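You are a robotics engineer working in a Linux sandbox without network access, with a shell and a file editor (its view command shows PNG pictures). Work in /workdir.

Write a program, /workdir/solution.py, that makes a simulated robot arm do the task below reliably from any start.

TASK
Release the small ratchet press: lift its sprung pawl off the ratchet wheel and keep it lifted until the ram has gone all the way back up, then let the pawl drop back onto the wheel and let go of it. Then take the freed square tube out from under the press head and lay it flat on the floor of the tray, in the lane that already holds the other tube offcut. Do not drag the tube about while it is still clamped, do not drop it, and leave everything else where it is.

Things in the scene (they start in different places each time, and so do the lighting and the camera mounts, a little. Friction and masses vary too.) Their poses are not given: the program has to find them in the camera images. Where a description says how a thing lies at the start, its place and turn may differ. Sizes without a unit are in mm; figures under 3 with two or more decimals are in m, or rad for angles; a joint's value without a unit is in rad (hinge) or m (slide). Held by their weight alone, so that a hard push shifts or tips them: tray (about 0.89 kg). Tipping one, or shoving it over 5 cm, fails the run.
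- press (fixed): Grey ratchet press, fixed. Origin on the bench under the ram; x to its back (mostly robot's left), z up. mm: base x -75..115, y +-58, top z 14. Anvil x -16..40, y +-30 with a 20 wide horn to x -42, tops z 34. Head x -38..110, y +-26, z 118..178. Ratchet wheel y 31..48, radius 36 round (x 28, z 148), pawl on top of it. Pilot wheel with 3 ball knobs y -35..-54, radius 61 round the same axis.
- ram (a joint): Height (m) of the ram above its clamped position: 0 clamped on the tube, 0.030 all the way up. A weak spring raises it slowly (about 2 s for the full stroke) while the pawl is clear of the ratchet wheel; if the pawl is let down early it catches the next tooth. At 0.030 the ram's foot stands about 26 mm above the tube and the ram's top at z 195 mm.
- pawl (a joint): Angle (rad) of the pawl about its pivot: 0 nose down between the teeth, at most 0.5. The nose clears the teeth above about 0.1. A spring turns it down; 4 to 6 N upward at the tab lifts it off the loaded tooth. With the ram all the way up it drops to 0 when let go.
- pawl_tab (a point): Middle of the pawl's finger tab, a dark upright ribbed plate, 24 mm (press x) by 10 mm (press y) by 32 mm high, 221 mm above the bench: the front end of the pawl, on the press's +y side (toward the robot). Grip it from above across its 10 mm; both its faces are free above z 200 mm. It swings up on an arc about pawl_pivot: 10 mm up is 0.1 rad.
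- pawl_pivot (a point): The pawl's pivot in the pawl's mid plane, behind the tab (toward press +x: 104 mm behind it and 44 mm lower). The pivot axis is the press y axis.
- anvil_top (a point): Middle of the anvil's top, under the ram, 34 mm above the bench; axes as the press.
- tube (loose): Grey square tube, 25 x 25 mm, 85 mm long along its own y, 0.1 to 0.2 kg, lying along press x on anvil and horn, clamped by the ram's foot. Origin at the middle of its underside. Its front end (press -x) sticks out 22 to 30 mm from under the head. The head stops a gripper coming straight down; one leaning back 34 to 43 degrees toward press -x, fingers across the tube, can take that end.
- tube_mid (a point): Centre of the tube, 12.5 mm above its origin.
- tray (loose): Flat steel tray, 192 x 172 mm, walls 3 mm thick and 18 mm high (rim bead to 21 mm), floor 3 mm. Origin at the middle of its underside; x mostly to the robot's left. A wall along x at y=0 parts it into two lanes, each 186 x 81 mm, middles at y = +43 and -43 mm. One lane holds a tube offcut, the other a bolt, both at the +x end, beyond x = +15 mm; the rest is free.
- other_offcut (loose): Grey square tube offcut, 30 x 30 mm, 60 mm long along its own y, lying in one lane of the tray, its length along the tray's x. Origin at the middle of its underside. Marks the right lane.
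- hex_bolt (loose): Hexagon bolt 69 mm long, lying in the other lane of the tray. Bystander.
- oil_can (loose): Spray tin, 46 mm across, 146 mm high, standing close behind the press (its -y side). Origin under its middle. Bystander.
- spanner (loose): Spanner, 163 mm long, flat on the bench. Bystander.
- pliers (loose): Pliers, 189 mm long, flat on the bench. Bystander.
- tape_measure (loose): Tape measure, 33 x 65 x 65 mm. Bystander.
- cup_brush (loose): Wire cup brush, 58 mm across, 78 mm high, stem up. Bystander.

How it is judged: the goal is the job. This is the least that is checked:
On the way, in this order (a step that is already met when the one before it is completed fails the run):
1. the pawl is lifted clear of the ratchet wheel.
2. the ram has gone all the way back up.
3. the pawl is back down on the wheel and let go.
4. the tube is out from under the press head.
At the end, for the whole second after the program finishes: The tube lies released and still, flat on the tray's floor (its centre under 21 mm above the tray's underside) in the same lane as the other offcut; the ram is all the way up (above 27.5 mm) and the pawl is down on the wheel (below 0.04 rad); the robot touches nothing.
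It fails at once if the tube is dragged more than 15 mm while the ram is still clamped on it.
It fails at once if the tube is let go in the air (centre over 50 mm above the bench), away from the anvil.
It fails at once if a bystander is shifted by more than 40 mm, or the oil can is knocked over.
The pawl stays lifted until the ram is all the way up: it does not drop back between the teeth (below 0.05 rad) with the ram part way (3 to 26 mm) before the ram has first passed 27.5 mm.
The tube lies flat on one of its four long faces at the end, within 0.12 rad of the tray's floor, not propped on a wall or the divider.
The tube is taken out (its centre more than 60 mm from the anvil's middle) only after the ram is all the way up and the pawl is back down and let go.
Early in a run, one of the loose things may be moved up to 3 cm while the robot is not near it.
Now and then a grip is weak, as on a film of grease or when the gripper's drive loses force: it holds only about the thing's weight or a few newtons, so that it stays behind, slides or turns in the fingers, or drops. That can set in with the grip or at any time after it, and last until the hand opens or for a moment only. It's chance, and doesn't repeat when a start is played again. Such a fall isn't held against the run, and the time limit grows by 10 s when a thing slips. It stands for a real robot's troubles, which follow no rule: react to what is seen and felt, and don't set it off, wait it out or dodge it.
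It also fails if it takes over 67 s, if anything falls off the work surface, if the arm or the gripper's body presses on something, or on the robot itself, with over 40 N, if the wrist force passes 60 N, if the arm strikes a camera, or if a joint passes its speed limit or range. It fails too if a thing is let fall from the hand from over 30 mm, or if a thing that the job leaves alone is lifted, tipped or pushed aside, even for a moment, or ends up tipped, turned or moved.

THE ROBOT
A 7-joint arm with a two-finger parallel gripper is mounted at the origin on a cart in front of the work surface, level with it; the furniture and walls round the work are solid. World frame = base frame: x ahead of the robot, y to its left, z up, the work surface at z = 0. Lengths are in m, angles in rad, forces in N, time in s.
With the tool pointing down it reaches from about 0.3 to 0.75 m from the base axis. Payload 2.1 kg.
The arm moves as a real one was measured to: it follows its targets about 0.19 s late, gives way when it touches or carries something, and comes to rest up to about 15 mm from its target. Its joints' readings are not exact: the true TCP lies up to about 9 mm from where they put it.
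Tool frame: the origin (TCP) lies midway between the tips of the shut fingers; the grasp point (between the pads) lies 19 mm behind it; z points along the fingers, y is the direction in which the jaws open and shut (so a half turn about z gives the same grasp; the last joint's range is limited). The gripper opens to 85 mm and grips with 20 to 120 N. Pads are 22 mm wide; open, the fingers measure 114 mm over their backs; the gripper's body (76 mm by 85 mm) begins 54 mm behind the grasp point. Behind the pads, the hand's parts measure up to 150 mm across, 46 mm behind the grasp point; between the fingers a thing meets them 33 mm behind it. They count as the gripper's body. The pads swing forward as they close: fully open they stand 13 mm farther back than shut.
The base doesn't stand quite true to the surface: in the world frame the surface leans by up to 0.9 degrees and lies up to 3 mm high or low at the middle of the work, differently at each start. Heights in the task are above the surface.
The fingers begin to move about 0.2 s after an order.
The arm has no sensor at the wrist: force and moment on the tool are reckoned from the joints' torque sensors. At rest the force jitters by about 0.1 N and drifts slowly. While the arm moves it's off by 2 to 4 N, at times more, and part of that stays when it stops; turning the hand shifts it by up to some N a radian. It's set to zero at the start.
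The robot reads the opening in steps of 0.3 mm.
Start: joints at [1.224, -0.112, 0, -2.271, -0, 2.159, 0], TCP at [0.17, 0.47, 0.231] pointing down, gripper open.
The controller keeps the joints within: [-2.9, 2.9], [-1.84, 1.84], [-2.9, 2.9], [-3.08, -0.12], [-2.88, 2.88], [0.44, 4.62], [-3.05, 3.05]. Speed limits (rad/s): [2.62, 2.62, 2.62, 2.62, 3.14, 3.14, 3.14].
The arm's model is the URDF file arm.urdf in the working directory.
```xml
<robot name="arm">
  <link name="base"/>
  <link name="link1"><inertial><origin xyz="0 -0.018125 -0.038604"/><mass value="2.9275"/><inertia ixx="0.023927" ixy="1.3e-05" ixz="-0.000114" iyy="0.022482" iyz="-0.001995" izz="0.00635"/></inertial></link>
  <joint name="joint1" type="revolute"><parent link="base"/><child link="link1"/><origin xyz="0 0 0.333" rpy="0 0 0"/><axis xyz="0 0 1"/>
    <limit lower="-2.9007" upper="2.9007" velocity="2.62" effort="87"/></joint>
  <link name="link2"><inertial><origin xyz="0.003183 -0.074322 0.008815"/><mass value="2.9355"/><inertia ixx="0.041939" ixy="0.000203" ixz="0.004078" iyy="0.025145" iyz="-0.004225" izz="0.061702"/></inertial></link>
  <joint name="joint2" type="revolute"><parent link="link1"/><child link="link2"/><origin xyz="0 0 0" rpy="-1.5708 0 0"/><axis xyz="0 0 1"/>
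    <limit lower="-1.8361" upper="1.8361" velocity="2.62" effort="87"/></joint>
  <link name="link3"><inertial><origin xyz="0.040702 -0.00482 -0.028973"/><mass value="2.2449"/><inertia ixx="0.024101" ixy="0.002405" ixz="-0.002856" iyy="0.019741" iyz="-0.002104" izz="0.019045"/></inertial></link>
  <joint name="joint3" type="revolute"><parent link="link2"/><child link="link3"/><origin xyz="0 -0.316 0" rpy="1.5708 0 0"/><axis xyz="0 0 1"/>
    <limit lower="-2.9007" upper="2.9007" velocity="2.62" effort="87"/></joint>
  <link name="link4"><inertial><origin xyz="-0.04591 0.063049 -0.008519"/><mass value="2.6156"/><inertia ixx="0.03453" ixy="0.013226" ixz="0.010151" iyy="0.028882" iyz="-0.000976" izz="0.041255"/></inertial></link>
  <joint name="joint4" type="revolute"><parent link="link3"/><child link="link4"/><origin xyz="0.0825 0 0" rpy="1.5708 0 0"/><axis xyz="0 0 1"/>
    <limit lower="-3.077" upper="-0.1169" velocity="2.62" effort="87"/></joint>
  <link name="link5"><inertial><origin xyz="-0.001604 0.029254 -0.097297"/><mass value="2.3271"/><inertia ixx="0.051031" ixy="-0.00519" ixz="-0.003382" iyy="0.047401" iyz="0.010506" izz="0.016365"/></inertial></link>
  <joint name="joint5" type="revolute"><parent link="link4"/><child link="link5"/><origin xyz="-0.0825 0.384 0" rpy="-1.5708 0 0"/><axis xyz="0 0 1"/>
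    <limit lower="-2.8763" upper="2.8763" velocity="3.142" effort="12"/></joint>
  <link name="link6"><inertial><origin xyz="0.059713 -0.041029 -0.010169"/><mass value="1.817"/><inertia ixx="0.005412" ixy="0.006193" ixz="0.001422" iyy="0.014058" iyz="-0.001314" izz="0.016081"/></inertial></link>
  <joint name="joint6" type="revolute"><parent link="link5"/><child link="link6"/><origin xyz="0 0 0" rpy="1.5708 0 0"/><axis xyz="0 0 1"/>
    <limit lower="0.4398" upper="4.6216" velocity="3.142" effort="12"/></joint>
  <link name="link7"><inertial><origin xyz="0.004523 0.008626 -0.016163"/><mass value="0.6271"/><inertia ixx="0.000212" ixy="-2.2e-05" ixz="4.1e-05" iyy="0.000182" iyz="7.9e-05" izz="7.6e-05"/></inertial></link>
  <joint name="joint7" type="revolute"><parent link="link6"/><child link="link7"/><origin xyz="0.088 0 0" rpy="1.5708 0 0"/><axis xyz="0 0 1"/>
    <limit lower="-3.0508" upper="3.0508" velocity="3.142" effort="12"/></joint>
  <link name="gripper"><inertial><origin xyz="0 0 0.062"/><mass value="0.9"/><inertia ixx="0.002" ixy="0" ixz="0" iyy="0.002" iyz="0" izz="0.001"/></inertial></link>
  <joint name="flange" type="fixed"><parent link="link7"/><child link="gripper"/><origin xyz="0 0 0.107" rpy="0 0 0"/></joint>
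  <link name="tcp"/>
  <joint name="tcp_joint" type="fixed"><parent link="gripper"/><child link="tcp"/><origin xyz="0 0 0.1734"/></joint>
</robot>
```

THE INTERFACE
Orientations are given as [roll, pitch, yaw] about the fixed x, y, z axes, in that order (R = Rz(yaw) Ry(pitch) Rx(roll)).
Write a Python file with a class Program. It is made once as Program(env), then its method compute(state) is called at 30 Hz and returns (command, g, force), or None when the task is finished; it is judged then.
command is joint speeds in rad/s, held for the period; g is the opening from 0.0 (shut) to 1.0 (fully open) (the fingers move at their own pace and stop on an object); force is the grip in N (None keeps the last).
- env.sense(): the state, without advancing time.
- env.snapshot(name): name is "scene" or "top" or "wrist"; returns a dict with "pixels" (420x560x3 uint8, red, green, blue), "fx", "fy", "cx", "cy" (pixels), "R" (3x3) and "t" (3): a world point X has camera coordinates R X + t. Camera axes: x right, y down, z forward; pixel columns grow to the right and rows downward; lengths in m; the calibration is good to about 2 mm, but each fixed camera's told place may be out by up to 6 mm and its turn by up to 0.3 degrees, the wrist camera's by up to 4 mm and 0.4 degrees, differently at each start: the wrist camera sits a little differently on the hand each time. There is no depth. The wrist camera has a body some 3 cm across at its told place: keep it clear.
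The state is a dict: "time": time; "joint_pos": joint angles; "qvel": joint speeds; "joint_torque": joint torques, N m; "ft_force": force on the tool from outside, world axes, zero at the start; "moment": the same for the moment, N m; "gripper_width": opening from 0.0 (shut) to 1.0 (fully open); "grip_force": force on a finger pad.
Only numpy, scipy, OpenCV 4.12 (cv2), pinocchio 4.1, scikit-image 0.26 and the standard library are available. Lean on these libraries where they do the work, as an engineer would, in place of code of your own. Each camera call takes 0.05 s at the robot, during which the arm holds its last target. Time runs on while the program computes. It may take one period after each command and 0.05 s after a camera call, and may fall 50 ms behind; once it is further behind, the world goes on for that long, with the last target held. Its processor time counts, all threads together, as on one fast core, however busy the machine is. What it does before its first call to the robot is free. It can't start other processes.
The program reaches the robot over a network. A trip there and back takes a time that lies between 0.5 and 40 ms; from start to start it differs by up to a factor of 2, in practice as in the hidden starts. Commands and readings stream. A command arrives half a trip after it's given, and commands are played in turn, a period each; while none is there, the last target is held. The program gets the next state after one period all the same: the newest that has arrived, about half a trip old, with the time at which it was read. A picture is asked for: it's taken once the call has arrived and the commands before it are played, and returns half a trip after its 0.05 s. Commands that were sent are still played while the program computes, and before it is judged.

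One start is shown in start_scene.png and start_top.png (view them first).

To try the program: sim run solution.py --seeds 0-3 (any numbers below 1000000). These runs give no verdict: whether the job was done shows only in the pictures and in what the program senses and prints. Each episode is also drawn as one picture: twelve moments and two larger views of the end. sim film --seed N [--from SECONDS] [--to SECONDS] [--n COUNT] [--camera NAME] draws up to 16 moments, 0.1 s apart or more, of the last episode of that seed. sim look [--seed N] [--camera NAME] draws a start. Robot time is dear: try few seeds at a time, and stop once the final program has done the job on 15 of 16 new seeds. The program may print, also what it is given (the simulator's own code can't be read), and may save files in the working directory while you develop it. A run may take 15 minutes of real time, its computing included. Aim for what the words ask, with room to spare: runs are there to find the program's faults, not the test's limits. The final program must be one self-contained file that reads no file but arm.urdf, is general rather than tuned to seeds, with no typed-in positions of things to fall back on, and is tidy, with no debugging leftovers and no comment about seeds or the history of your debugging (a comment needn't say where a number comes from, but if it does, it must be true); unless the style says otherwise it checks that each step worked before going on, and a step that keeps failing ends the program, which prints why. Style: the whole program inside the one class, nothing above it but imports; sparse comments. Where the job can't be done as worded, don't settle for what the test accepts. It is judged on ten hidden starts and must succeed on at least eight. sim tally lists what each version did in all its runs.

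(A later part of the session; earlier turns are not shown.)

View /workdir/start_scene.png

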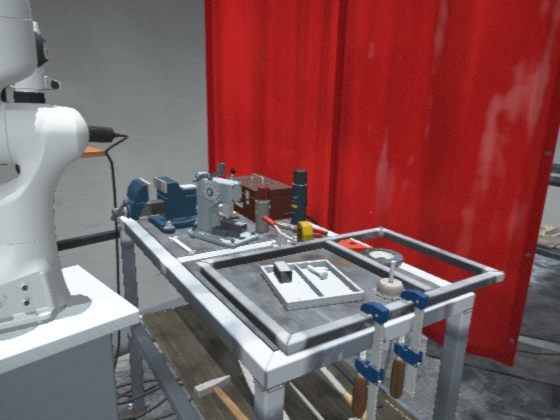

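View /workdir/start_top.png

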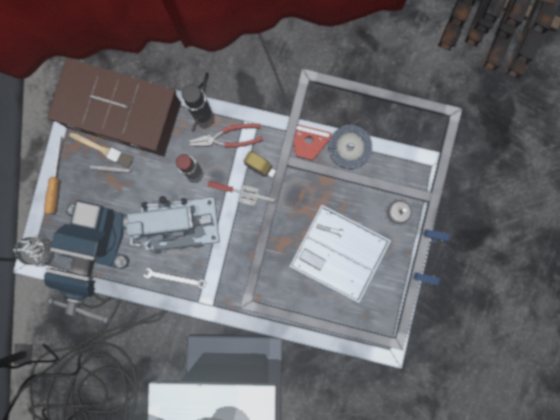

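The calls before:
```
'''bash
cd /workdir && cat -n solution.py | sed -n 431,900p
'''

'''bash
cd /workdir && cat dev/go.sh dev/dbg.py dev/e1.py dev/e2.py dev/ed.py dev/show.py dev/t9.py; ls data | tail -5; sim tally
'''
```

```text
   431	        walls = -self.outside(points - [0, self.lane, 0], 0.093, 0.0405)
   432	        return np.minimum(walls, self.outside(self.apply(np.linalg.inv(self.offcut), points), *self.OFFCUT)).min(-1)
   433	
   434	    def back_off(self):
   435	        if self.held is not None:
   436	            self.held = None
   437	            yield from self.let_go()
   438	            yield from self.line(self.fk(self.plan[-1]) @ self.pose((0, 0, -0.07)), 0.9)
   439	
   440	    def note(self, *what):
   441	        pass
   442	
   443	    # ---- motion
   444	
   445	    def servo(self, q):
   446	        """Joint speeds that offset the arm's lag and friction and bring it to where it was planned to be."""
   447	        plan, now, moving = self.plan, self.state["joint_pos"], self.state["qvel"]
   448	        speed, accel = (q - plan[-1]) / self.DT, (q - 2 * plan[-1] + plan[-2]) / self.DT ** 2
   449	        error, slower = plan[-4] - now, (plan[-3] - plan[-5]) / (2 * self.DT) - moving
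   450	        if not self.touching:
   451	            rate = 3.5 + 3 / (1 + (moving / 0.01) ** 2)
   452	            self.trim = np.clip(self.trim + rate * self.DT * error, -0.04, 0.04)
   453	        J = np.r_[np.eye(7), pin.computeFrameJacobian(self.model, self.data, q, self.flange, pin.LOCAL_WORLD_ALIGNED)]
   454	        mass = pin.crba(self.model, self.data, q) + 0.04 * np.eye(7)
   455	        torque = (mass @ (accel + 8 * slower) + 0.89 * J.T @ (self.DAMPER * (J @ speed))
   456	                  + 0.7 * self.FRICTION * np.tanh((speed + 5.5 * error) / 0.005))
   457	        target = q + np.linalg.solve(J.T * self.SPRING @ J, torque) + 0.7 * error + self.trim
   458	        command = np.clip((target - self.sent) / self.DT, -self.SPEED, self.SPEED)
   459	        self.plan, self.sent = plan[1:] + [q], self.sent + command * self.DT
   460	        return command
   461	
   462	    def wait(self, seconds):
   463	        for _ in range(round(seconds / self.DT)):
   464	            yield self.plan[-1]
   465	
   466	    def settle(self, tolerance=0.0012, limit=1.0):
   467	        yield from self.wait(0.2)
   468	        for _ in range(round(limit / self.DT)):
   469	            off = np.linalg.norm((self.here() - self.fk(self.plan[-1]))[:3, 3])
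   470	            if off < tolerance and np.abs(self.state["qvel"]).max() < 0.02:
   471	                break
   472	            yield self.plan[-1]
   473	
   474	    def follow(self, path, seconds, guard=None):
   475	        """Run along path(0..1). With a guard, stop and return True when the hand is pushed up by that force."""
   476	        n, pushes = max(2, round(seconds / self.DT)), []
   477	        for u in np.arange(1, n + 1) / n:
   478	            pushes.append(self.state["ft_force"][2])
   479	            if guard and len(pushes) > 6 and min(pushes[-2:]) > np.median(pushes[:-2]) + guard:
   480	                self.note("guard", u, np.array(pushes))
   481	                self.plan = [self.plan[-4]] * 5
   482	                return True
   483	            q = self.ik(path(u ** 3 * (10 - 15 * u + 6 * u * u)), self.plan[-1])
   484	            if q is None:
   485	                raise RuntimeError("a move leaves the arm's reach")
   486	            yield q
   487	        return False
   488	
   489	    def line(self, goal, seconds, guard=None):
   490	        start = self.fk(self.plan[-1])
   491	        turn = pin.log3(start[:3, :3].T @ goal[:3, :3])
   492	        shift = start[:3, :3].T @ (goal - start)[:3, 3]
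   493	        return (yield from self.follow(lambda u: start @ self.pose(u * shift, u * turn), seconds, guard))
   494	
   495	    def rise(self, height):
   496	        start = self.fk(self.plan[-1])
   497	        if start[2, 3] < height - 0.01:
   498	            yield from self.line(self.pose((0, 0, height - start[2, 3])) @ start, 0.9)
   499	
   500	    def swing(self, goal, arch=0.0, pace=1.0):
   501	        """Free move through joint space, raised by arch in its middle."""
   502	        start, end = self.plan[-1], self.reach(goal)
   503	        if end is None:
   504	            raise RuntimeError(f"the arm cannot reach {goal[:3, 3].round(3)}")
   505	        far = np.linalg.norm((goal - self.fk(start))[:3, 3])
   506	        seconds = max(0.7 + far / 0.4, 1.2 * np.abs(end - start).max()) / pace
   507	        yield from self.follow(
   508	            lambda u: self.pose((0, 0, arch * np.sin(np.pi * u))) @ self.fk(start + u * (end - start)), seconds)
   509	
   510	    def fingers(self, opening):
   511	        self.opening = opening
   512	        yield from self.wait(0.35)
   513	        widths = []
   514	        while len(widths) < 45 and (len(widths) < 5 or np.ptp(widths[-5:]) > 0.0004):
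   515	            widths.append(self.width())
   516	            yield self.plan[-1]
   517	
   518	    def grip(self, force):
   519	        self.force, self.touching = force, True
   520	        yield from self.fingers(0.0)
   521	
   522	    def let_go(self):
   523	        for _ in range(3):
   524	            yield from self.fingers(self.AJAR)
   525	            if self.width() > self.AJAR - 0.008:
   526	                self.touching = False
   527	                return
   528	        raise RuntimeError("the fingers do not open")
   529	
   530	    def width(self):
   531	        return self.state["gripper_width"] * self.STROKE
   532	
   533	    def has_tube(self):
   534	        return 0.02 < self.width() < 0.0256
   535	
   536	    def firm(self):
   537	        return self.state["grip_force"] > 0.5 * self.force
   538	
   539	    # ---- geometry
   540	
   541	    @staticmethod
   542	    def pose(p=(0, 0, 0), turn=(0, 0, 0)):
   543	        T = np.eye(4)
   544	        T[:3, :3], T[:3, 3] = pin.exp3(np.array(turn, float)), p
   545	        return T
   546	
   547	    @staticmethod
   548	    def poses(rows):
   549	        """Poses from rows of position and rotation vector."""
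   550	        T = np.tile(np.eye(4), (len(rows), 1, 1))
   551	        T[:, :3, :3], T[:, :3, 3] = Rotation.from_rotvec(rows[:, 3:]).as_matrix(), rows[:, :3]
   552	        return T
   553	
   554	    def planar(self, rows):
   555	        """Poses from rows of x, y and yaw."""
   556	        return self.poses(np.insert(rows.reshape(-1, 3), [2, 2, 2], 0, axis=1))
   557	
   558	    @staticmethod
   559	    def apply(T, points):
   560	        if T.ndim == 3:
   561	            return np.asarray(points) @ T[:, :3, :3].swapaxes(1, 2) + T[:, None, :3, 3]
   562	        return np.asarray(points) @ T[:3, :3].T + T[:3, 3]
   563	
   564	    @staticmethod
   565	    def grid(*axes):
   566	        return np.stack(np.meshgrid(*axes, indexing="ij"), -1)
   567	
   568	    @staticmethod
   569	    def outside(points, half_x, half_y):
   570	        """How far points lie outside a rectangle round the origin, in plan."""
   571	        return np.maximum(np.abs(points[..., 0]) - half_x, np.abs(points[..., 1]) - half_y)
   572	
   573	    @staticmethod
   574	    def outline(x0, x1, half, z, count=8):
   575	        """Points along the four sides of a level rectangle, and their outward normals."""
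   576	        u = (np.arange(count) + 0.5) / count
   577	        x, y, one = x0 + u * (x1 - x0), half * (2 * u - 1), np.ones(count)
   578	        points = np.r_[np.c_[x, half * one], np.c_[x, -half * one], np.c_[x0 * one, y], np.c_[x1 * one, y]]
   579	        normals = np.repeat([[0, 1, 0], [0, -1, 0], [-1, 0, 0], [1, 0, 0]], count, 0)
   580	        return np.c_[points, np.full(4 * count, z)], normals
   581	
   582	    def hand(self, p, lean, back=0.0):
   583	        """Tool pose at p, leaning toward -x with the camera on top, drawn back along the fingers."""
   584	        return self.pose(p, (0, np.pi - lean, 0)) @ self.pose((0, 0, -back))
   585	
   586	    def fk(self, q):
   587	        pin.framesForwardKinematics(self.model, self.data, q)
   588	        return self.data.oMf[self.tcp].homogeneous.copy()
   589	
   590	    def here(self):
   591	        return self.fk(np.array(self.state["joint_pos"]))
   592	
   593	    def ik(self, T, q):
   594	        q, free = q.copy(), [0, 1, 3, 4, 5, 6]
   595	        for _ in range(80):
   596	            now = self.fk(q)
   597	            e = np.r_[T[:3, 3] - now[:3, 3], pin.log3(T[:3, :3] @ now[:3, :3].T)]
   598	            if np.abs(e).max() < 1e-6:
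   599	                return q if np.all((q > self.LOW) & (q < self.HIGH)) else None
   600	            J = pin.computeFrameJacobian(self.model, self.data, q, self.tcp, pin.LOCAL_WORLD_ALIGNED)[:, free]
   601	            step = np.linalg.solve(J.T @ J + 1e-5 * np.eye(6), J.T @ e)
   602	            q[free] += step * min(1, 0.3 / np.abs(step).max())
   603	        return None
   604	
   605	    def reach(self, T, bend=0.7):
   606	        """Joints for a tool pose with the elbow up and bent by at least this much, or None."""
   607	        bearing = np.arctan2(T[1, 3], T[0, 3])
   608	        twist = (bearing - np.arctan2(T[1, 0], T[0, 0]) + np.pi) % (2 * np.pi) - np.pi
   609	        q = self.ik(T, np.array([bearing, 0.1, self.home[2], -2.1, 0, 2.2, twist]))
   610	        return q if q is not None and q[3] < -bend else None
   611	
   612	    # ---- pictures
   613	
   614	    def look(self, name="wrist"):
   615	        shot = self.env.snapshot(name)
   616	        T = np.eye(4)
   617	        T[:3, :3], T[:3, 3] = shot["R"], shot["t"] + (self.mount if name == "wrist" else 0)
   618	        grey = cv2.cvtColor(shot["pixels"], cv2.COLOR_RGB2GRAY).astype(np.float32)
   619	        return {"T": T, "eye": np.linalg.inv(T)[:3, 3], "f": np.array([shot["fx"], shot["fy"]]),
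   620	                "c": np.array([shot["cx"], shot["cy"]]), "rgb": shot["pixels"], "grey": grey,
   621	                "log": np.log(cv2.GaussianBlur(grey, (0, 0), 0.7) + 8)}
   622	
   623	    def project(self, cam, points):
   624	        X = self.apply(cam["T"], points)
   625	        return X[..., :2] / X[..., 2:] * cam["f"] + cam["c"]
   626	
   627	    @staticmethod
   628	    def on_level(cam, pixel, z):
   629	        ray = cam["T"][:3, :3].T @ np.r_[(pixel - cam["c"]) / cam["f"], 1]
   630	        return cam["eye"] + ray * (z - cam["eye"][2]) / ray[2]
   631	
   632	    @staticmethod
   633	    def sample(image, pixels):
   634	        flat = pixels.reshape(-1, 2).astype(np.float32)
   635	        grid = np.resize(flat, (len(flat) // 1024 + 1, 1024, 2))
   636	        values = cv2.remap(image, grid, None, cv2.INTER_LINEAR, borderMode=cv2.BORDER_REPLICATE)
   637	        return values.reshape(-1, *image.shape[2:])[:len(flat)].reshape(pixels.shape[:-1] + image.shape[2:])
   638	
   639	    def shade(self, cam, T, points, image=None):
   640	        """Picture values at points given in the frame or frames T."""
   641	        X = self.apply(np.float32(cam["T"] @ T), np.float32(points))
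   642	        pixels = X[..., :2] / X[..., 2:] * np.float32(cam["f"]) + np.float32(cam["c"])
   643	        return self.sample(cam["log"] if image is None else image, pixels)
   644	
   645	    @staticmethod
   646	    def peaks(score, count, floor, apart=7):
   647	        tops = np.argwhere((score >= cv2.dilate(score, np.ones((apart, apart)))) & (score > floor))
   648	        return [tuple(i) for i in tops[np.argsort(-score[tuple(tops.T)])[:count]]]
   649	
   650	    def rim(self, cam, centres, radius, ball):
   651	        """Pixels of the centres of balls or level discs, and the offsets of their rims from these."""
   652	        normal = cam["eye"] - centres if ball else np.array([0, 0, 1.0]) + 0 * centres
   653	        normal = normal / np.linalg.norm(normal, axis=-1, keepdims=True)
   654	        across = np.cross(normal, [1, 0, 0])
   655	        across /= np.linalg.norm(across, axis=-1, keepdims=True)
   656	        a = np.arange(16)[:, None] * np.pi / 8
   657	        ring = np.cos(a) * across[..., None, :] + np.sin(a) * np.cross(normal, across)[..., None, :]
   658	        pixels = self.project(cam, centres)
   659	        return pixels, self.project(cam, centres[..., None, :] + radius * ring) - pixels[..., None, :]
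   660	
   661	    def disc(self, image, pixels, rim, band, hidden=0):
   662	        """How clearly a dark spot with this rim stands at each pixel, up to 1; some of the rim may be hidden."""
   663	        out = band * rim / np.linalg.norm(rim, axis=-1, keepdims=True)
   664	        inner, outer = (self.sample(image, pixels[..., None, :] + rim + side * out) for side in (-1, 1))
   665	        step = np.sort(np.tanh((outer - inner) / 0.3), -1)[..., hidden:]
   666	        return step.mean(-1) - 0.5 * step.std(-1)
   667	
   668	    def calibrate_mount(self, cam):
   669	        """Find the wrist camera's true place on the hand from where it sees the open pads."""
   670	        rows, shifts, reach, depth = [], [], 26, 0.111
   671	        for outline in self.PADS:
   672	            shape = np.zeros(cam["grey"].shape, np.uint8)
   673	            cv2.fillPoly(shape, [np.int32(np.array(outline) * 8)], 255, cv2.LINE_AA, 3)
   674	            mask = np.uint8(cv2.dilate(shape, np.ones((7, 7))) > 0)
   675	            mask[:308] = 0
   676	            x, y, w, h = cv2.boundingRect(mask)
   677	            window = np.pad(cam["grey"], reach, "edge")[y:y + h + 2 * reach, x:x + w + 2 * reach]
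   678	            match = cv2.matchTemplate(window, np.float32(shape[y:y + h, x:x + w]), cv2.TM_CCOEFF_NORMED,
   679	                                      mask=np.float32(mask[y:y + h, x:x + w]))
   680	            fine = cv2.resize(np.nan_to_num(match, posinf=0), None, fx=5, fy=5, interpolation=cv2.INTER_CUBIC)
   681	            _, best, _, at = cv2.minMaxLoc(fine)
   682	            if best < 0.55:
   683	                return False
   684	            ray = (np.array([x + w / 2, y + h / 2]) - cam["c"]) / cam["f"]
   685	            rows += [[1, 0, -ray[0]], [0, 1, -ray[1]]]
   686	            shifts += list(((np.array(at) - 2) / 5 - reach) / cam["f"] * depth)
   687	        self.mount = np.linalg.lstsq(np.array(rows), np.array(shifts), rcond=None)[0]
   688	        return True
   689	
   690	    def spot_press(self, cam):
   691	        """Rough pose from above: every dark spot is tried as the pilot wheel's top knob."""
   692	        dark = cv2.GaussianBlur(cam["log"], (0, 0), 5) - cv2.GaussianBlur(cam["log"], (0, 0), 1.8)
   693	        pits = cv2.GaussianBlur(cam["log"], (0, 0), 2.5) - cam["log"]
   694	        knobs = self.knobs(0.0)
   695	        sides = [self.outline(*box) for box in ((-0.075, 0.115, 0.058, 0.012), (-0.034, 0.110, 0.026, 0.176))]
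   696	        edge, normal = (np.concatenate(part) for part in zip(*sides))
   697	
   698	        def rate(T):
   699	            step = self.shade(cam, T, edge - 0.004 * normal) - self.shade(cam, T, edge + 0.003 * normal)
   700	            return (np.tanh(self.shade(cam, T, knobs, dark) / 0.3).mean(-1) + 1.5 * np.tanh(step / 0.2).mean(-1)
   701	                    + 0.5 * np.tanh(self.shade(cam, T, self.SOCKETS[:2], pits) / 0.15).mean(-1))
   702	
   703	        tops = [self.on_level(cam, np.array([col, row]), knobs[0, 2]) for row, col in self.peaks(dark, 600, 0.08)]
   704	        tops = [self.pose(top) for top in tops if 0.3 < np.hypot(*top[:2]) < 0.8]
   705	        if not tops:
   706	            return None
   707	        turns = [self.pose(turn=(0, 0, yaw)) @ self.pose(-knobs[0]) for yaw in np.radians(range(45, 136, 4))]
   708	        nudges = self.planar(self.grid(*[np.arange(-2, 3) * step for step in (0.002, 0.002, 0.02)]))
   709	        tries = (np.array(tops)[:, None] @ np.array(turns)).reshape(-1, 4, 4)
   710	        tries = (tries[np.argsort(rate(tries))[-20:], None] @ nudges).reshape(-1, 4, 4)
   711	        score = rate(tries)
   712	        self.note("press", score.max())
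   713	        return tries[score.argmax()] if score.max() > 1.0 else None
   714	
   715	    def spot_tray(self, cam):
   716	        """Rough pose from above: a light rectangle of the tray's size."""
   717	        cell, border = 0.003, 48
   718	        places = self.grid(np.arange(0.15, 0.85, cell), np.arange(-0.7, 0.7, cell), [0.02])[:, :, 0]
   719	        plan = self.shade(cam, np.eye(4), places)
   720	        cut = lambda i: plan[border + i[0]:i[0] - border, border + i[1]:i[1] - border]
   721	        edge, normal = self.outline(-0.097, 0.097, 0.087, 0, 10)
   722	        best, found = 0.45, None
   723	        for yaw in np.radians(range(46, 136, 3)):
   724	            turn = self.pose(turn=(0, 0, yaw))
   725	            inner, outer = (np.rint(self.apply(turn, edge + d * normal) / cell).astype(int) for d in (-0.004, 0.006))
   726	            score = sum(np.clip(cut(a) - cut(b), -0.25, 0.25) for a, b in zip(inner, outer)) * 4 / len(edge)
   727	            score = cv2.GaussianBlur(score, (0, 0), 1)
   728	            i, j = np.unravel_index(score.argmax(), score.shape)
   729	            if score[i, j] > best:
   730	                best, found = score[i, j], self.pose(places[i + border, j + border] * [1, 1, 0], (0, 0, yaw))
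   731	        self.note("tray", best)
   732	        return found
   733	
   734	    def spot_brush(self, cam, tray):
   735	        """The cup brush, a light warm disc, in the tray's frame if it stands by the tray's free end."""
   736	        places = self.grid(np.arange(-0.23, -0.04, 0.003), np.arange(-0.19, 0.19, 0.003), [0.02]).reshape(-1, 3)
   737	        places = places[(places[:, 0] < -0.11) | (np.abs(places[:, 1]) > 0.1)]
   738	        colour = np.log(cv2.GaussianBlur(np.float32(cam["rgb"]), (0, 0), 1.0) + 8)
   739	        cold = colour[..., 2] - 2 * colour[..., 0]
   740	        score = self.disc(cold, *self.rim(cam, self.apply(tray, places), 0.026, False), 3.0)
   741	        self.note("brush", score.max())
   742	        return places[score.argmax()] if score.max() > 0.63 else None
   743	
   744	    def spot_changes(self, cam):
   745	        """Poses of tube-shaped patches near where the tube was lost that differ from the first picture."""
   746	        now, then = (np.log(cv2.GaussianBlur(np.float32(c["rgb"]), (0, 0), 0.8) + 8) for c in (cam, self.backdrop))
   747	        change = now - then
   748	        change = np.tanh(np.abs(change - np.median(change[::4, ::4], (0, 1))).max(-1) / 0.12)
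   749	        cell, span = 0.0025, np.arange(-0.3, 0.3, 0.0025)
   750	        places = self.grid(self.last_seen[0] + span, self.last_seen[1] + span, [0.0125])[:, :, 0]
   751	        plan = self.shade(cam, np.eye(4), places + [0, 0, 0.01], change)
   752	        yaws, scores = np.radians(range(0, 180, 6)), []
   753	        for yaw in yaws:
   754	            x, y = np.abs(self.grid(*[np.arange(-24, 25) * cell] * 2) @ self.pose(turn=(0, 0, yaw))[:2, :2]).T
   755	            out = np.maximum(x - self.TUBE[0], y - self.TUBE[1]).T
   756	            inside, around = out < 0, (out > 0.004) & (out < 0.012)
   757	            scores.append(cv2.filter2D(plan, -1, np.float32(inside / inside.sum() - around / around.sum())))
   758	        far = np.linalg.norm((places - self.last_seen)[..., :2], axis=-1)
   759	        score = np.float32(np.max(scores, 0) - 0.5 * far)
   760	        self.note("changes", [(places[at], score[at]) for at in self.peaks(score, 3, 0.05, 31)])
   761	        return [self.pose(places[at], (0, 0, yaws[np.argmax([s[at] for s in scores])]))
   762	                for at in self.peaks(score, 2, 0.05, 31)]
   763	
   764	    def knobs(self, turned):
   765	        a = self.WHEEL_CLAMPED - np.asarray(turned)[..., None] + np.arange(3) * 2 * np.pi / 3
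   766	        return np.stack([0.028 + 0.052 * np.cos(a), 0 * a - 0.0446, 0.148 + 0.052 * np.sin(a)], -1)
   767	
   768	    def press_marks(self, cam):
   769	        """The sockets and knobs that the press's head does not hide."""
   770	        marks = [("socket", p) for p in self.SOCKETS] + [("knob", p) for p in self.knobs(self.turned)]
   771	        eye, u = self.apply(np.linalg.inv(self.press), cam["eye"]), np.linspace(0, 1, 80)[:, None]
   772	        off_head = lambda p: np.abs(p + u * (eye - p) - [0.038, 0, 0.147]) - [0.072, 0.025, 0.029]
   773	        return [(kind, p) for kind, p in marks if off_head(p).max(1).min() > (0.006 if kind == "socket" else 0)]
   774	
   775	    def wheel_turn(self, cam):
   776	        """The pilot wheel's turn since the start. It only goes forward, which tells its three knobs apart."""
   777	        turns = self.turned + np.arange(-0.3, 1.79, 0.008)
   778	        pixels, rim = self.rim(cam, self.apply(self.press, self.knobs(turns)), 0.009, True)
   779	        score = sum(np.maximum(self.disc(cam["log"], pixels, rim, band, 4), 0) ** 2 for band in (1.5, 4, 8))
   780	        self.turned = turns[score.sum(1).argmax()]
   781	        return self.turned
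   782	
   783	    def pawl_looks(self, cam, angle):
   784	        """Normalised picture patch over the top of the tab, were the pawl at this angle."""
   785	        patch = self.grid(np.arange(-0.018, 0.02, 0.001), np.arange(-0.007, 0.0075, 0.001), [0.015]).reshape(-1, 3)
   786	        values = self.shade(cam, self.press @ self.pose(self.PIVOT, (0, angle, 0)), patch + self.TAB - self.PIVOT)
   787	        return (values - values.mean()) / np.linalg.norm(values - values.mean())
   788	
   789	    def sightings(self, cam, kind, point, reach):
   790	        """Pixels and scores of what looks like this kind of mark near a point."""
   791	        radius, hidden = {"dot": (0.0024, 0), "socket": (0.0034, 8), "knob": (0.009, 4)}[kind]
   792	        centre, rim = self.rim(cam, point, radius, kind == "knob")
   793	        if kind == "socket":
   794	            head, round_head = self.rim(cam, point - [0, 0, 0.002], 0.0072, False)
   795	            rim = np.r_[rim, head + round_head - centre]
   796	        span = round(reach * cam["f"][0] / self.apply(cam["T"], point)[2]) + 3
   797	        pixels = centre + self.grid(*[np.arange(-span, span + 1)] * 2)
   798	        score = np.float32(self.disc(cam["log"], pixels, rim, 2.0, hidden))
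   799	        for at in self.peaks(score, 5, 0.7):
   800	            near = pixels[at] + self.grid(*[np.arange(-1.6, 1.7, 0.2)] * 2).reshape(-1, 2)
   801	            fine = self.disc(cam["log"], near, rim, 1.0, hidden)
   802	            weight = np.maximum(fine - fine.max() + 0.06, 0)
   803	            yield weight @ near / weight.sum(), score[at]
   804	
   805	    def locate(self, cam, guess, marks, reach, tilt, least):
   806	        """Refine a pose on dark round marks that lie within reach of where the guess puts them."""
   807	        places = np.array([p for _, p in marks])
   808	        world = self.apply(guess, places)
   809	        found = [(i, pixel, score, self.on_level(cam, pixel, world[i, 2])[:2] @ [1, 1j])
   810	                 for i, (kind, _) in enumerate(marks) for pixel, score in self.sightings(cam, kind, world[i], reach)]
   811	        flat, agreed, best = world[:, :2] @ [1, 1j], [], 0
   812	        for a, b in itertools.combinations(found, 2):
   813	            turn = (b[3] - a[3]) / (flat[b[0]] - flat[a[0]]) if a[0] != b[0] else 0
   814	            if abs(abs(turn) - 1) > 0.08 or abs(np.angle(turn)) > 0.2:
   815	                continue
   816	            fits = {m[0]: m for m in found[::-1] if abs(a[3] + turn * (flat[m[0]] - flat[a[0]]) - m[3]) < 0.006}
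   817	            if sum(m[2] for m in fits.values()) > best:
   818	                agreed, best = list(fits.values()), sum(m[2] for m in fits.values())
   819	        spread = np.array([reach / 2] * 3 + [tilt, tilt, max(tilt, 2 * reach)])
   820	
   821	        def solve(chosen):
   822	            points, pixels = places[[m[0] for m in chosen]], np.array([m[1] for m in chosen])
   823	            middle, noise = points.mean(0), np.array([[0.3 / m[2] ** 2] for m in chosen])
   824	            moved = lambda x: guess @ self.pose(middle + x[:3], x[3:]) @ self.pose(-middle)
   825	            miss = lambda x: (self.project(cam, self.apply(moved(x), points)) - pixels) / noise
   826	            fit = least_squares(lambda x: np.r_[miss(x).ravel(), x / spread], np.zeros(6), x_scale=0.01)
   827	            self.note("locate", len(marks), [m[0] for m in chosen], np.array([m[2] for m in chosen]), fit.cost, fit.x * 1e3)
   828	            return fit.cost, moved(fit.x)
   829	
   830	        # A mark that does not fit the others is left out.
   831	        for count in range(len(agreed), least - 1, -1):
   832	            cost, found = min(map(solve, itertools.combinations(agreed, count)), key=lambda fit: fit[0])
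   833	            if cost < 8:
   834	                return found
   835	        return None
   836	
   837	    def rate_tube(self, cam, T, size, seen, blur):
   838	        """How well the picture shows a tube at each of the poses: a light top whose rounded sides and mouth are dark.
   839	
   840	        The tube is in view from its near end (-1) to seen (1 is its far end). A blur over 1 is for rough poses.
   841	        """
   842	        length, half = size
   843	        along, across = np.linspace(-0.9, 0.9 * seen, 8) * length, np.linspace(-0.55, 0.55, 4) * half
   844	        darkest, slack = cv2.erode(cam["log"], np.ones((blur, blur))), 0.0002 * (blur - 1)
   845	        at = lambda x, y, z, image=None: self.shade(cam, T, self.grid(*map(np.atleast_1d, (x, y, z)))[:, :, 0].reshape(
   846	            -1, 3), image)
   847	
   848	        def side(x, sign):
   849	            face, rim = at(x, sign * (half - 0.003 - slack), half), at(x, sign * (half - 0.0008), half - 0.0018, darkest)
   850	            beside = at(x, sign * (half + 0.0009 + slack), half - 0.003)
   851	            shoulder = np.tanh(np.maximum(face - rim, 0.4 * (rim - face)) / 0.3)
   852	            return 0.75 * shoulder + 0.25 * np.tanh(np.abs(beside - rim) / 0.2)
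   853	
   854	        parts = [side(along, sign).mean(-1) for sign in (-1, 1)]
   855	        for end in (-1, 1) if seen == 1 else (-1,):
   856	            face, past = (at(end * (length + d), across, half) for d in (-0.001 - 2 * slack, 0.001 + 2 * slack))
   857	            lip = at(end * length, across, half - 0.0007, darkest)
   858	            edge = np.tanh(np.maximum(np.abs(face - past), face - lip) / 0.2).mean(-1)
   859	            near_end = end * (length + np.array([-0.004, 0.005, 0.01]))
   860	            rims = np.minimum(side(near_end, -1), side(near_end, 1))
   861	            parts.append(0.65 * edge + 0.35 * (rims[:, 0] - 0.7 * rims[:, 1:].mean(-1)))
   862	        walls = at(-length, [-half + 0.0012, half - 0.0012], across[:3], darkest)
   863	        mouth = np.tanh((at(-length, [-half + 0.005, half - 0.005], across[:3]) - walls) / 0.25).mean(-1)
   864	        sight = T[:, :3, 3] - length * T[:, :3, 0] - cam["eye"]
   865	        facing = np.clip((sight * T[:, :3, 0]).sum(-1) / np.linalg.norm(sight, axis=-1) / 0.1 - 0.7, 0, 1)
   866	        top = at(along, across * 1.35, half).reshape(len(T), -1, len(across))
   867	        return (sum(parts) + facing * mouth) / (len(parts) + facing) - 0.3 * np.tanh(top.std(-1) / 0.15).mean(-1)
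   868	
   869	    def fit_tube(self, cams, guess, ranges, size, seen=1.0, about=(0, 0, 0), least_pitch=-1.0, doubt=(0, 0, 4, 0, 0.25, 0)):
   870	        """Best pose of a tube within ranges (shift, then turn about a point) of the guess, and its rating.
   871	
   872	        Straying from the guess costs rating at the rates in doubt.
   873	        """
   874	        high, about = np.array(ranges), np.array(about)
   875	        low = np.maximum(-high, [-1, -1, -1, -1, least_pitch, -1])
   876	        rows = np.r_[self.random.uniform(low, high, (4000, 6)), self.random.normal(0, high / 10, (300, 6))]
   877	        for spread, blur in ((0.3, 5), (0.2, 5), (0.12, 3), (0.08, 3), (0.05, 1), (0.03, 1), (0.015, 1), (0, 1)):
   878	            rows = np.clip(rows, low, high)
   879	            T = guess @ self.pose(about) @ self.poses(rows) @ self.pose(-about)
   880	            score = np.mean([self.rate_tube(cam, T, size, seen, blur) for cam in cams], 0)
   881	            order = np.argsort(np.abs(rows) @ doubt - score)[:60]
   882	            best = T[order[0]], score[order[0]]
   883	            steps = spread * self.random.normal(0, high, (900, 6)) * self.random.choice([0.2, 1.5], (900, 6))
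   884	            rows = np.r_[rows[order], np.repeat(rows[order], 15, 0) + steps]
   885	        return best
```

```text
cat solution.py dev/dbg.py $2 > dev/run.py; sim run dev/run.py --seeds $1 | cut -c1-230

import pickle as _pk, time as _tm
Base=Program
class Program(Base):
    def __init__(s, env):
        s.shots=[]; s.log=[]
        np.set_printoptions(precision=3,suppress=True,linewidth=250)
        Base.__init__(s,env)
    def look(s,name='wrist'):
        cam=Base.look(s,name)
        s.shots.append(dict({k:v for k,v in cam.items() if k not in('grey','log')},name=name,time=s.state['time'],H=s.here(),w=s.width(),press=getattr(s,'press',None),tray=getattr(s,'tray',None),held=s.held,fits=[]))
        return cam
    def fit_tube(s,cam,*a,**k):
        r=Base.fit_tube(s,cam,*a,**k); s.shots[-1]['fits'].append((a+tuple(k.values()),r)); return r
    def note(s,*a):
        print(f"{s.state['time']:.1f} #{len(s.shots)-1}",*[(f'{x:.3f}' if isinstance(x,(float,np.floating)) else str(x).replace('\n','')) for x in a])
    def compute(s,st):
        try: r=Base.compute(s,st)
        except Exception:
            import traceback; print(traceback.format_exc()); r=None
        s.log.append((st,s.plan[-1].copy(),s.sent.copy(),s.here(),s.fk(s.plan[-1]),s.opening))
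        if r is None or len(s.log)%450==0 and len(s.log)>1700:
            if not hasattr(s,'fn'): s.fn=f'data/r_{int(_tm.time()*1000)}.pkl'
            _pk.dump((s.shots,s.log),open(s.fn,'wb'))
            if r is None: print(s.fn)
        return r
    def has_tube(s):
        f=s.state['grip_force']<.5*s.force and s.opening==0
        if s.held is not None and f!=getattr(s,'wk',False): print(f"{s.state['time']:.2f} weak={f} w={s.width()*1e3:.1f} f={s.state['grip_force']:.0f}"); s.wk=f
        return Base.has_tube(s)

    def settle(s,*a,**k):
        yield from Base.settle(s,*a,**k)
        if s.held is not None and s.here()[1,3]<-.2 and not hasattr(s,'did'):
            s.did=1; w=0.02472
            while w<0.0249:
                s.opening=w; yield from s.wait(.3)
                held,sl=s.see_held(s.look(),1.15); print('ease',w,s.width(),s.state['grip_force'])
                if (held is None or sl and not EXTRA): break
                w+=0.000015*(not sl or s.state['grip_force']>1.8)+1e-6
            s.opening=0; yield from s.wait(.6)
EXTRA=0

    def settle(s,*a,**k):
        yield from Base.settle(s,*a,**k)
        if s.held is not None and s.here()[1,3]<-.2 and not hasattr(s,'did'):
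            s.did=1; w=0.02472
            while w<0.0249:
                s.opening=w; yield from s.wait(.3)
                held,sl=s.see_held(s.look(),1.15); print('ease',w,s.width(),s.state['grip_force'])
                if (held is None or sl and not EXTRA): break
                w+=0.000015*(not sl or s.state['grip_force']>1.8)+1e-6
            s.opening=0; yield from s.wait(.6)
EXTRA=1
s=open('solution.py').read()
def rep(a,b):
    global s
    assert s.count(a)==1,(s.count(a),a)
    s=s.replace(a,b)
def between(a,b,new):
    global s
    i=s.index(a); j=s.index(b,i); s=s[:i]+new+s[j:]
def save(): open('solution.py','w').write(s)
import sys; sys.path[:0]=['dev','.']
from z import *
def load(k=-1): return pickle.load(open(k if isinstance(k,str) else sorted(glob.glob('data/r_*'))[k],'rb'))
def sheet(S,idx,fn,n=3,gam=.75):
    I=[]
    for i in idx:
        im=(255*(S[i]['rgb'][...,::-1]/255.)**gam).astype(np.uint8).copy(); cv2.putText(im,f"{i} {S[i]['time']:.1f}",(5,18),0,.6,(0,255,255),2); I.append(im)
    while len(I)%n: I.append(I[0]*0)
    cv2.imwrite(fn,np.vstack([np.hstack(I[i:i+n]) for i in range(0,len(I),n)]))
if __name__=='__main__':
    S,L=load(int(sys.argv[1]) if len(sys.argv[1])<4 else sys.argv[1]); sheet(S,[int(x) for x in sys.argv[3:]] or range(len(S)),sys.argv[2])
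from off import *
P.note=lambda *a:None
I=[]
for k in sys.argv[1:]:
    S,L=load(int(k)); W=[s for s in S if s['name']=='wrist' and s['H'][1,3]<-.2]
    for s in (W[0],W[-2],W[-1]):
        c=cam(s); P.tray=W[-1]['tray']; ok=P.see_tray(c,.02,.02,2)
        G=P.grid(np.arange(.11,-.11,-.0005),np.arange(.1,-.1,-.0005),[.033])[:,:,0]; I.append(P.shade(c,P.tray,G,c['rgb'][...,::-1].copy()))
tile(I,3,'m2.png')
r_1799223672398.pkl
r_1799223806268.pkl
r_1799223885190.pkl
r_1799224148695.pkl
r_1799224332004.pkl
version 1, dev/probe0.py: 2 runs, on seeds 0-1; peak wrist force 0 N, highest fall 0 mm, largest shift of a thing to be left alone 0 mm
version 2, dev/probe1.py: 1 runs, on seeds 0; peak wrist force 24 N, highest fall 0 mm, largest shift of a thing to be left alone 0 mm
version 3, dev/run.py: 1 runs, on seeds 1; peak wrist force 14 N, highest fall 0 mm, largest shift of a thing to be left alone 0 mm
version 4, dev/run.py: 1 runs, on seeds 2; peak wrist force 5 N, highest fall 0 mm, largest shift of a thing to be left alone 0 mm
version 5, dev/run.py: 1 runs, on seeds 2; peak wrist force 5 N, highest fall 0 mm, largest shift of a thing to be left alone 0 mm
version 6, dev/run.py: 3 runs, on seeds 3-5; peak wrist force 10 N, highest fall 1 mm, largest shift of a thing to be left alone 0 mm
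version 7, dev/run.py: 3 runs, on seeds 3,6-7; peak wrist force 9 N, highest fall 0 mm, largest shift of a thing to be left alone 0 mm
version 8, dev/run.py: 1 runs, on seeds 8; peak wrist force 6 N, highest fall 49 mm, largest shift of a thing to be left alone 0 mm
version 9, dev/run.py: 1 runs, on seeds 9; peak wrist force 6 N, highest fall 0 mm, largest shift of a thing to be left alone 0 mm
version 10, dev/run.py: 1 runs, on seeds 10; peak wrist force 8 N, highest fall 0 mm, largest shift of a thing to be left alone 0 mm
version 11, dev/run.py: 1 runs, on seeds 9; peak wrist force 44 N, highest fall 0 mm, largest shift of a thing to be left alone 3 mm
version 12, dev/run.py: 1 runs, on seeds 10; peak wrist force 27 N, highest fall 0 mm, largest shift of a thing to be left alone 3 mm
The program as it stands hasn't run.
```

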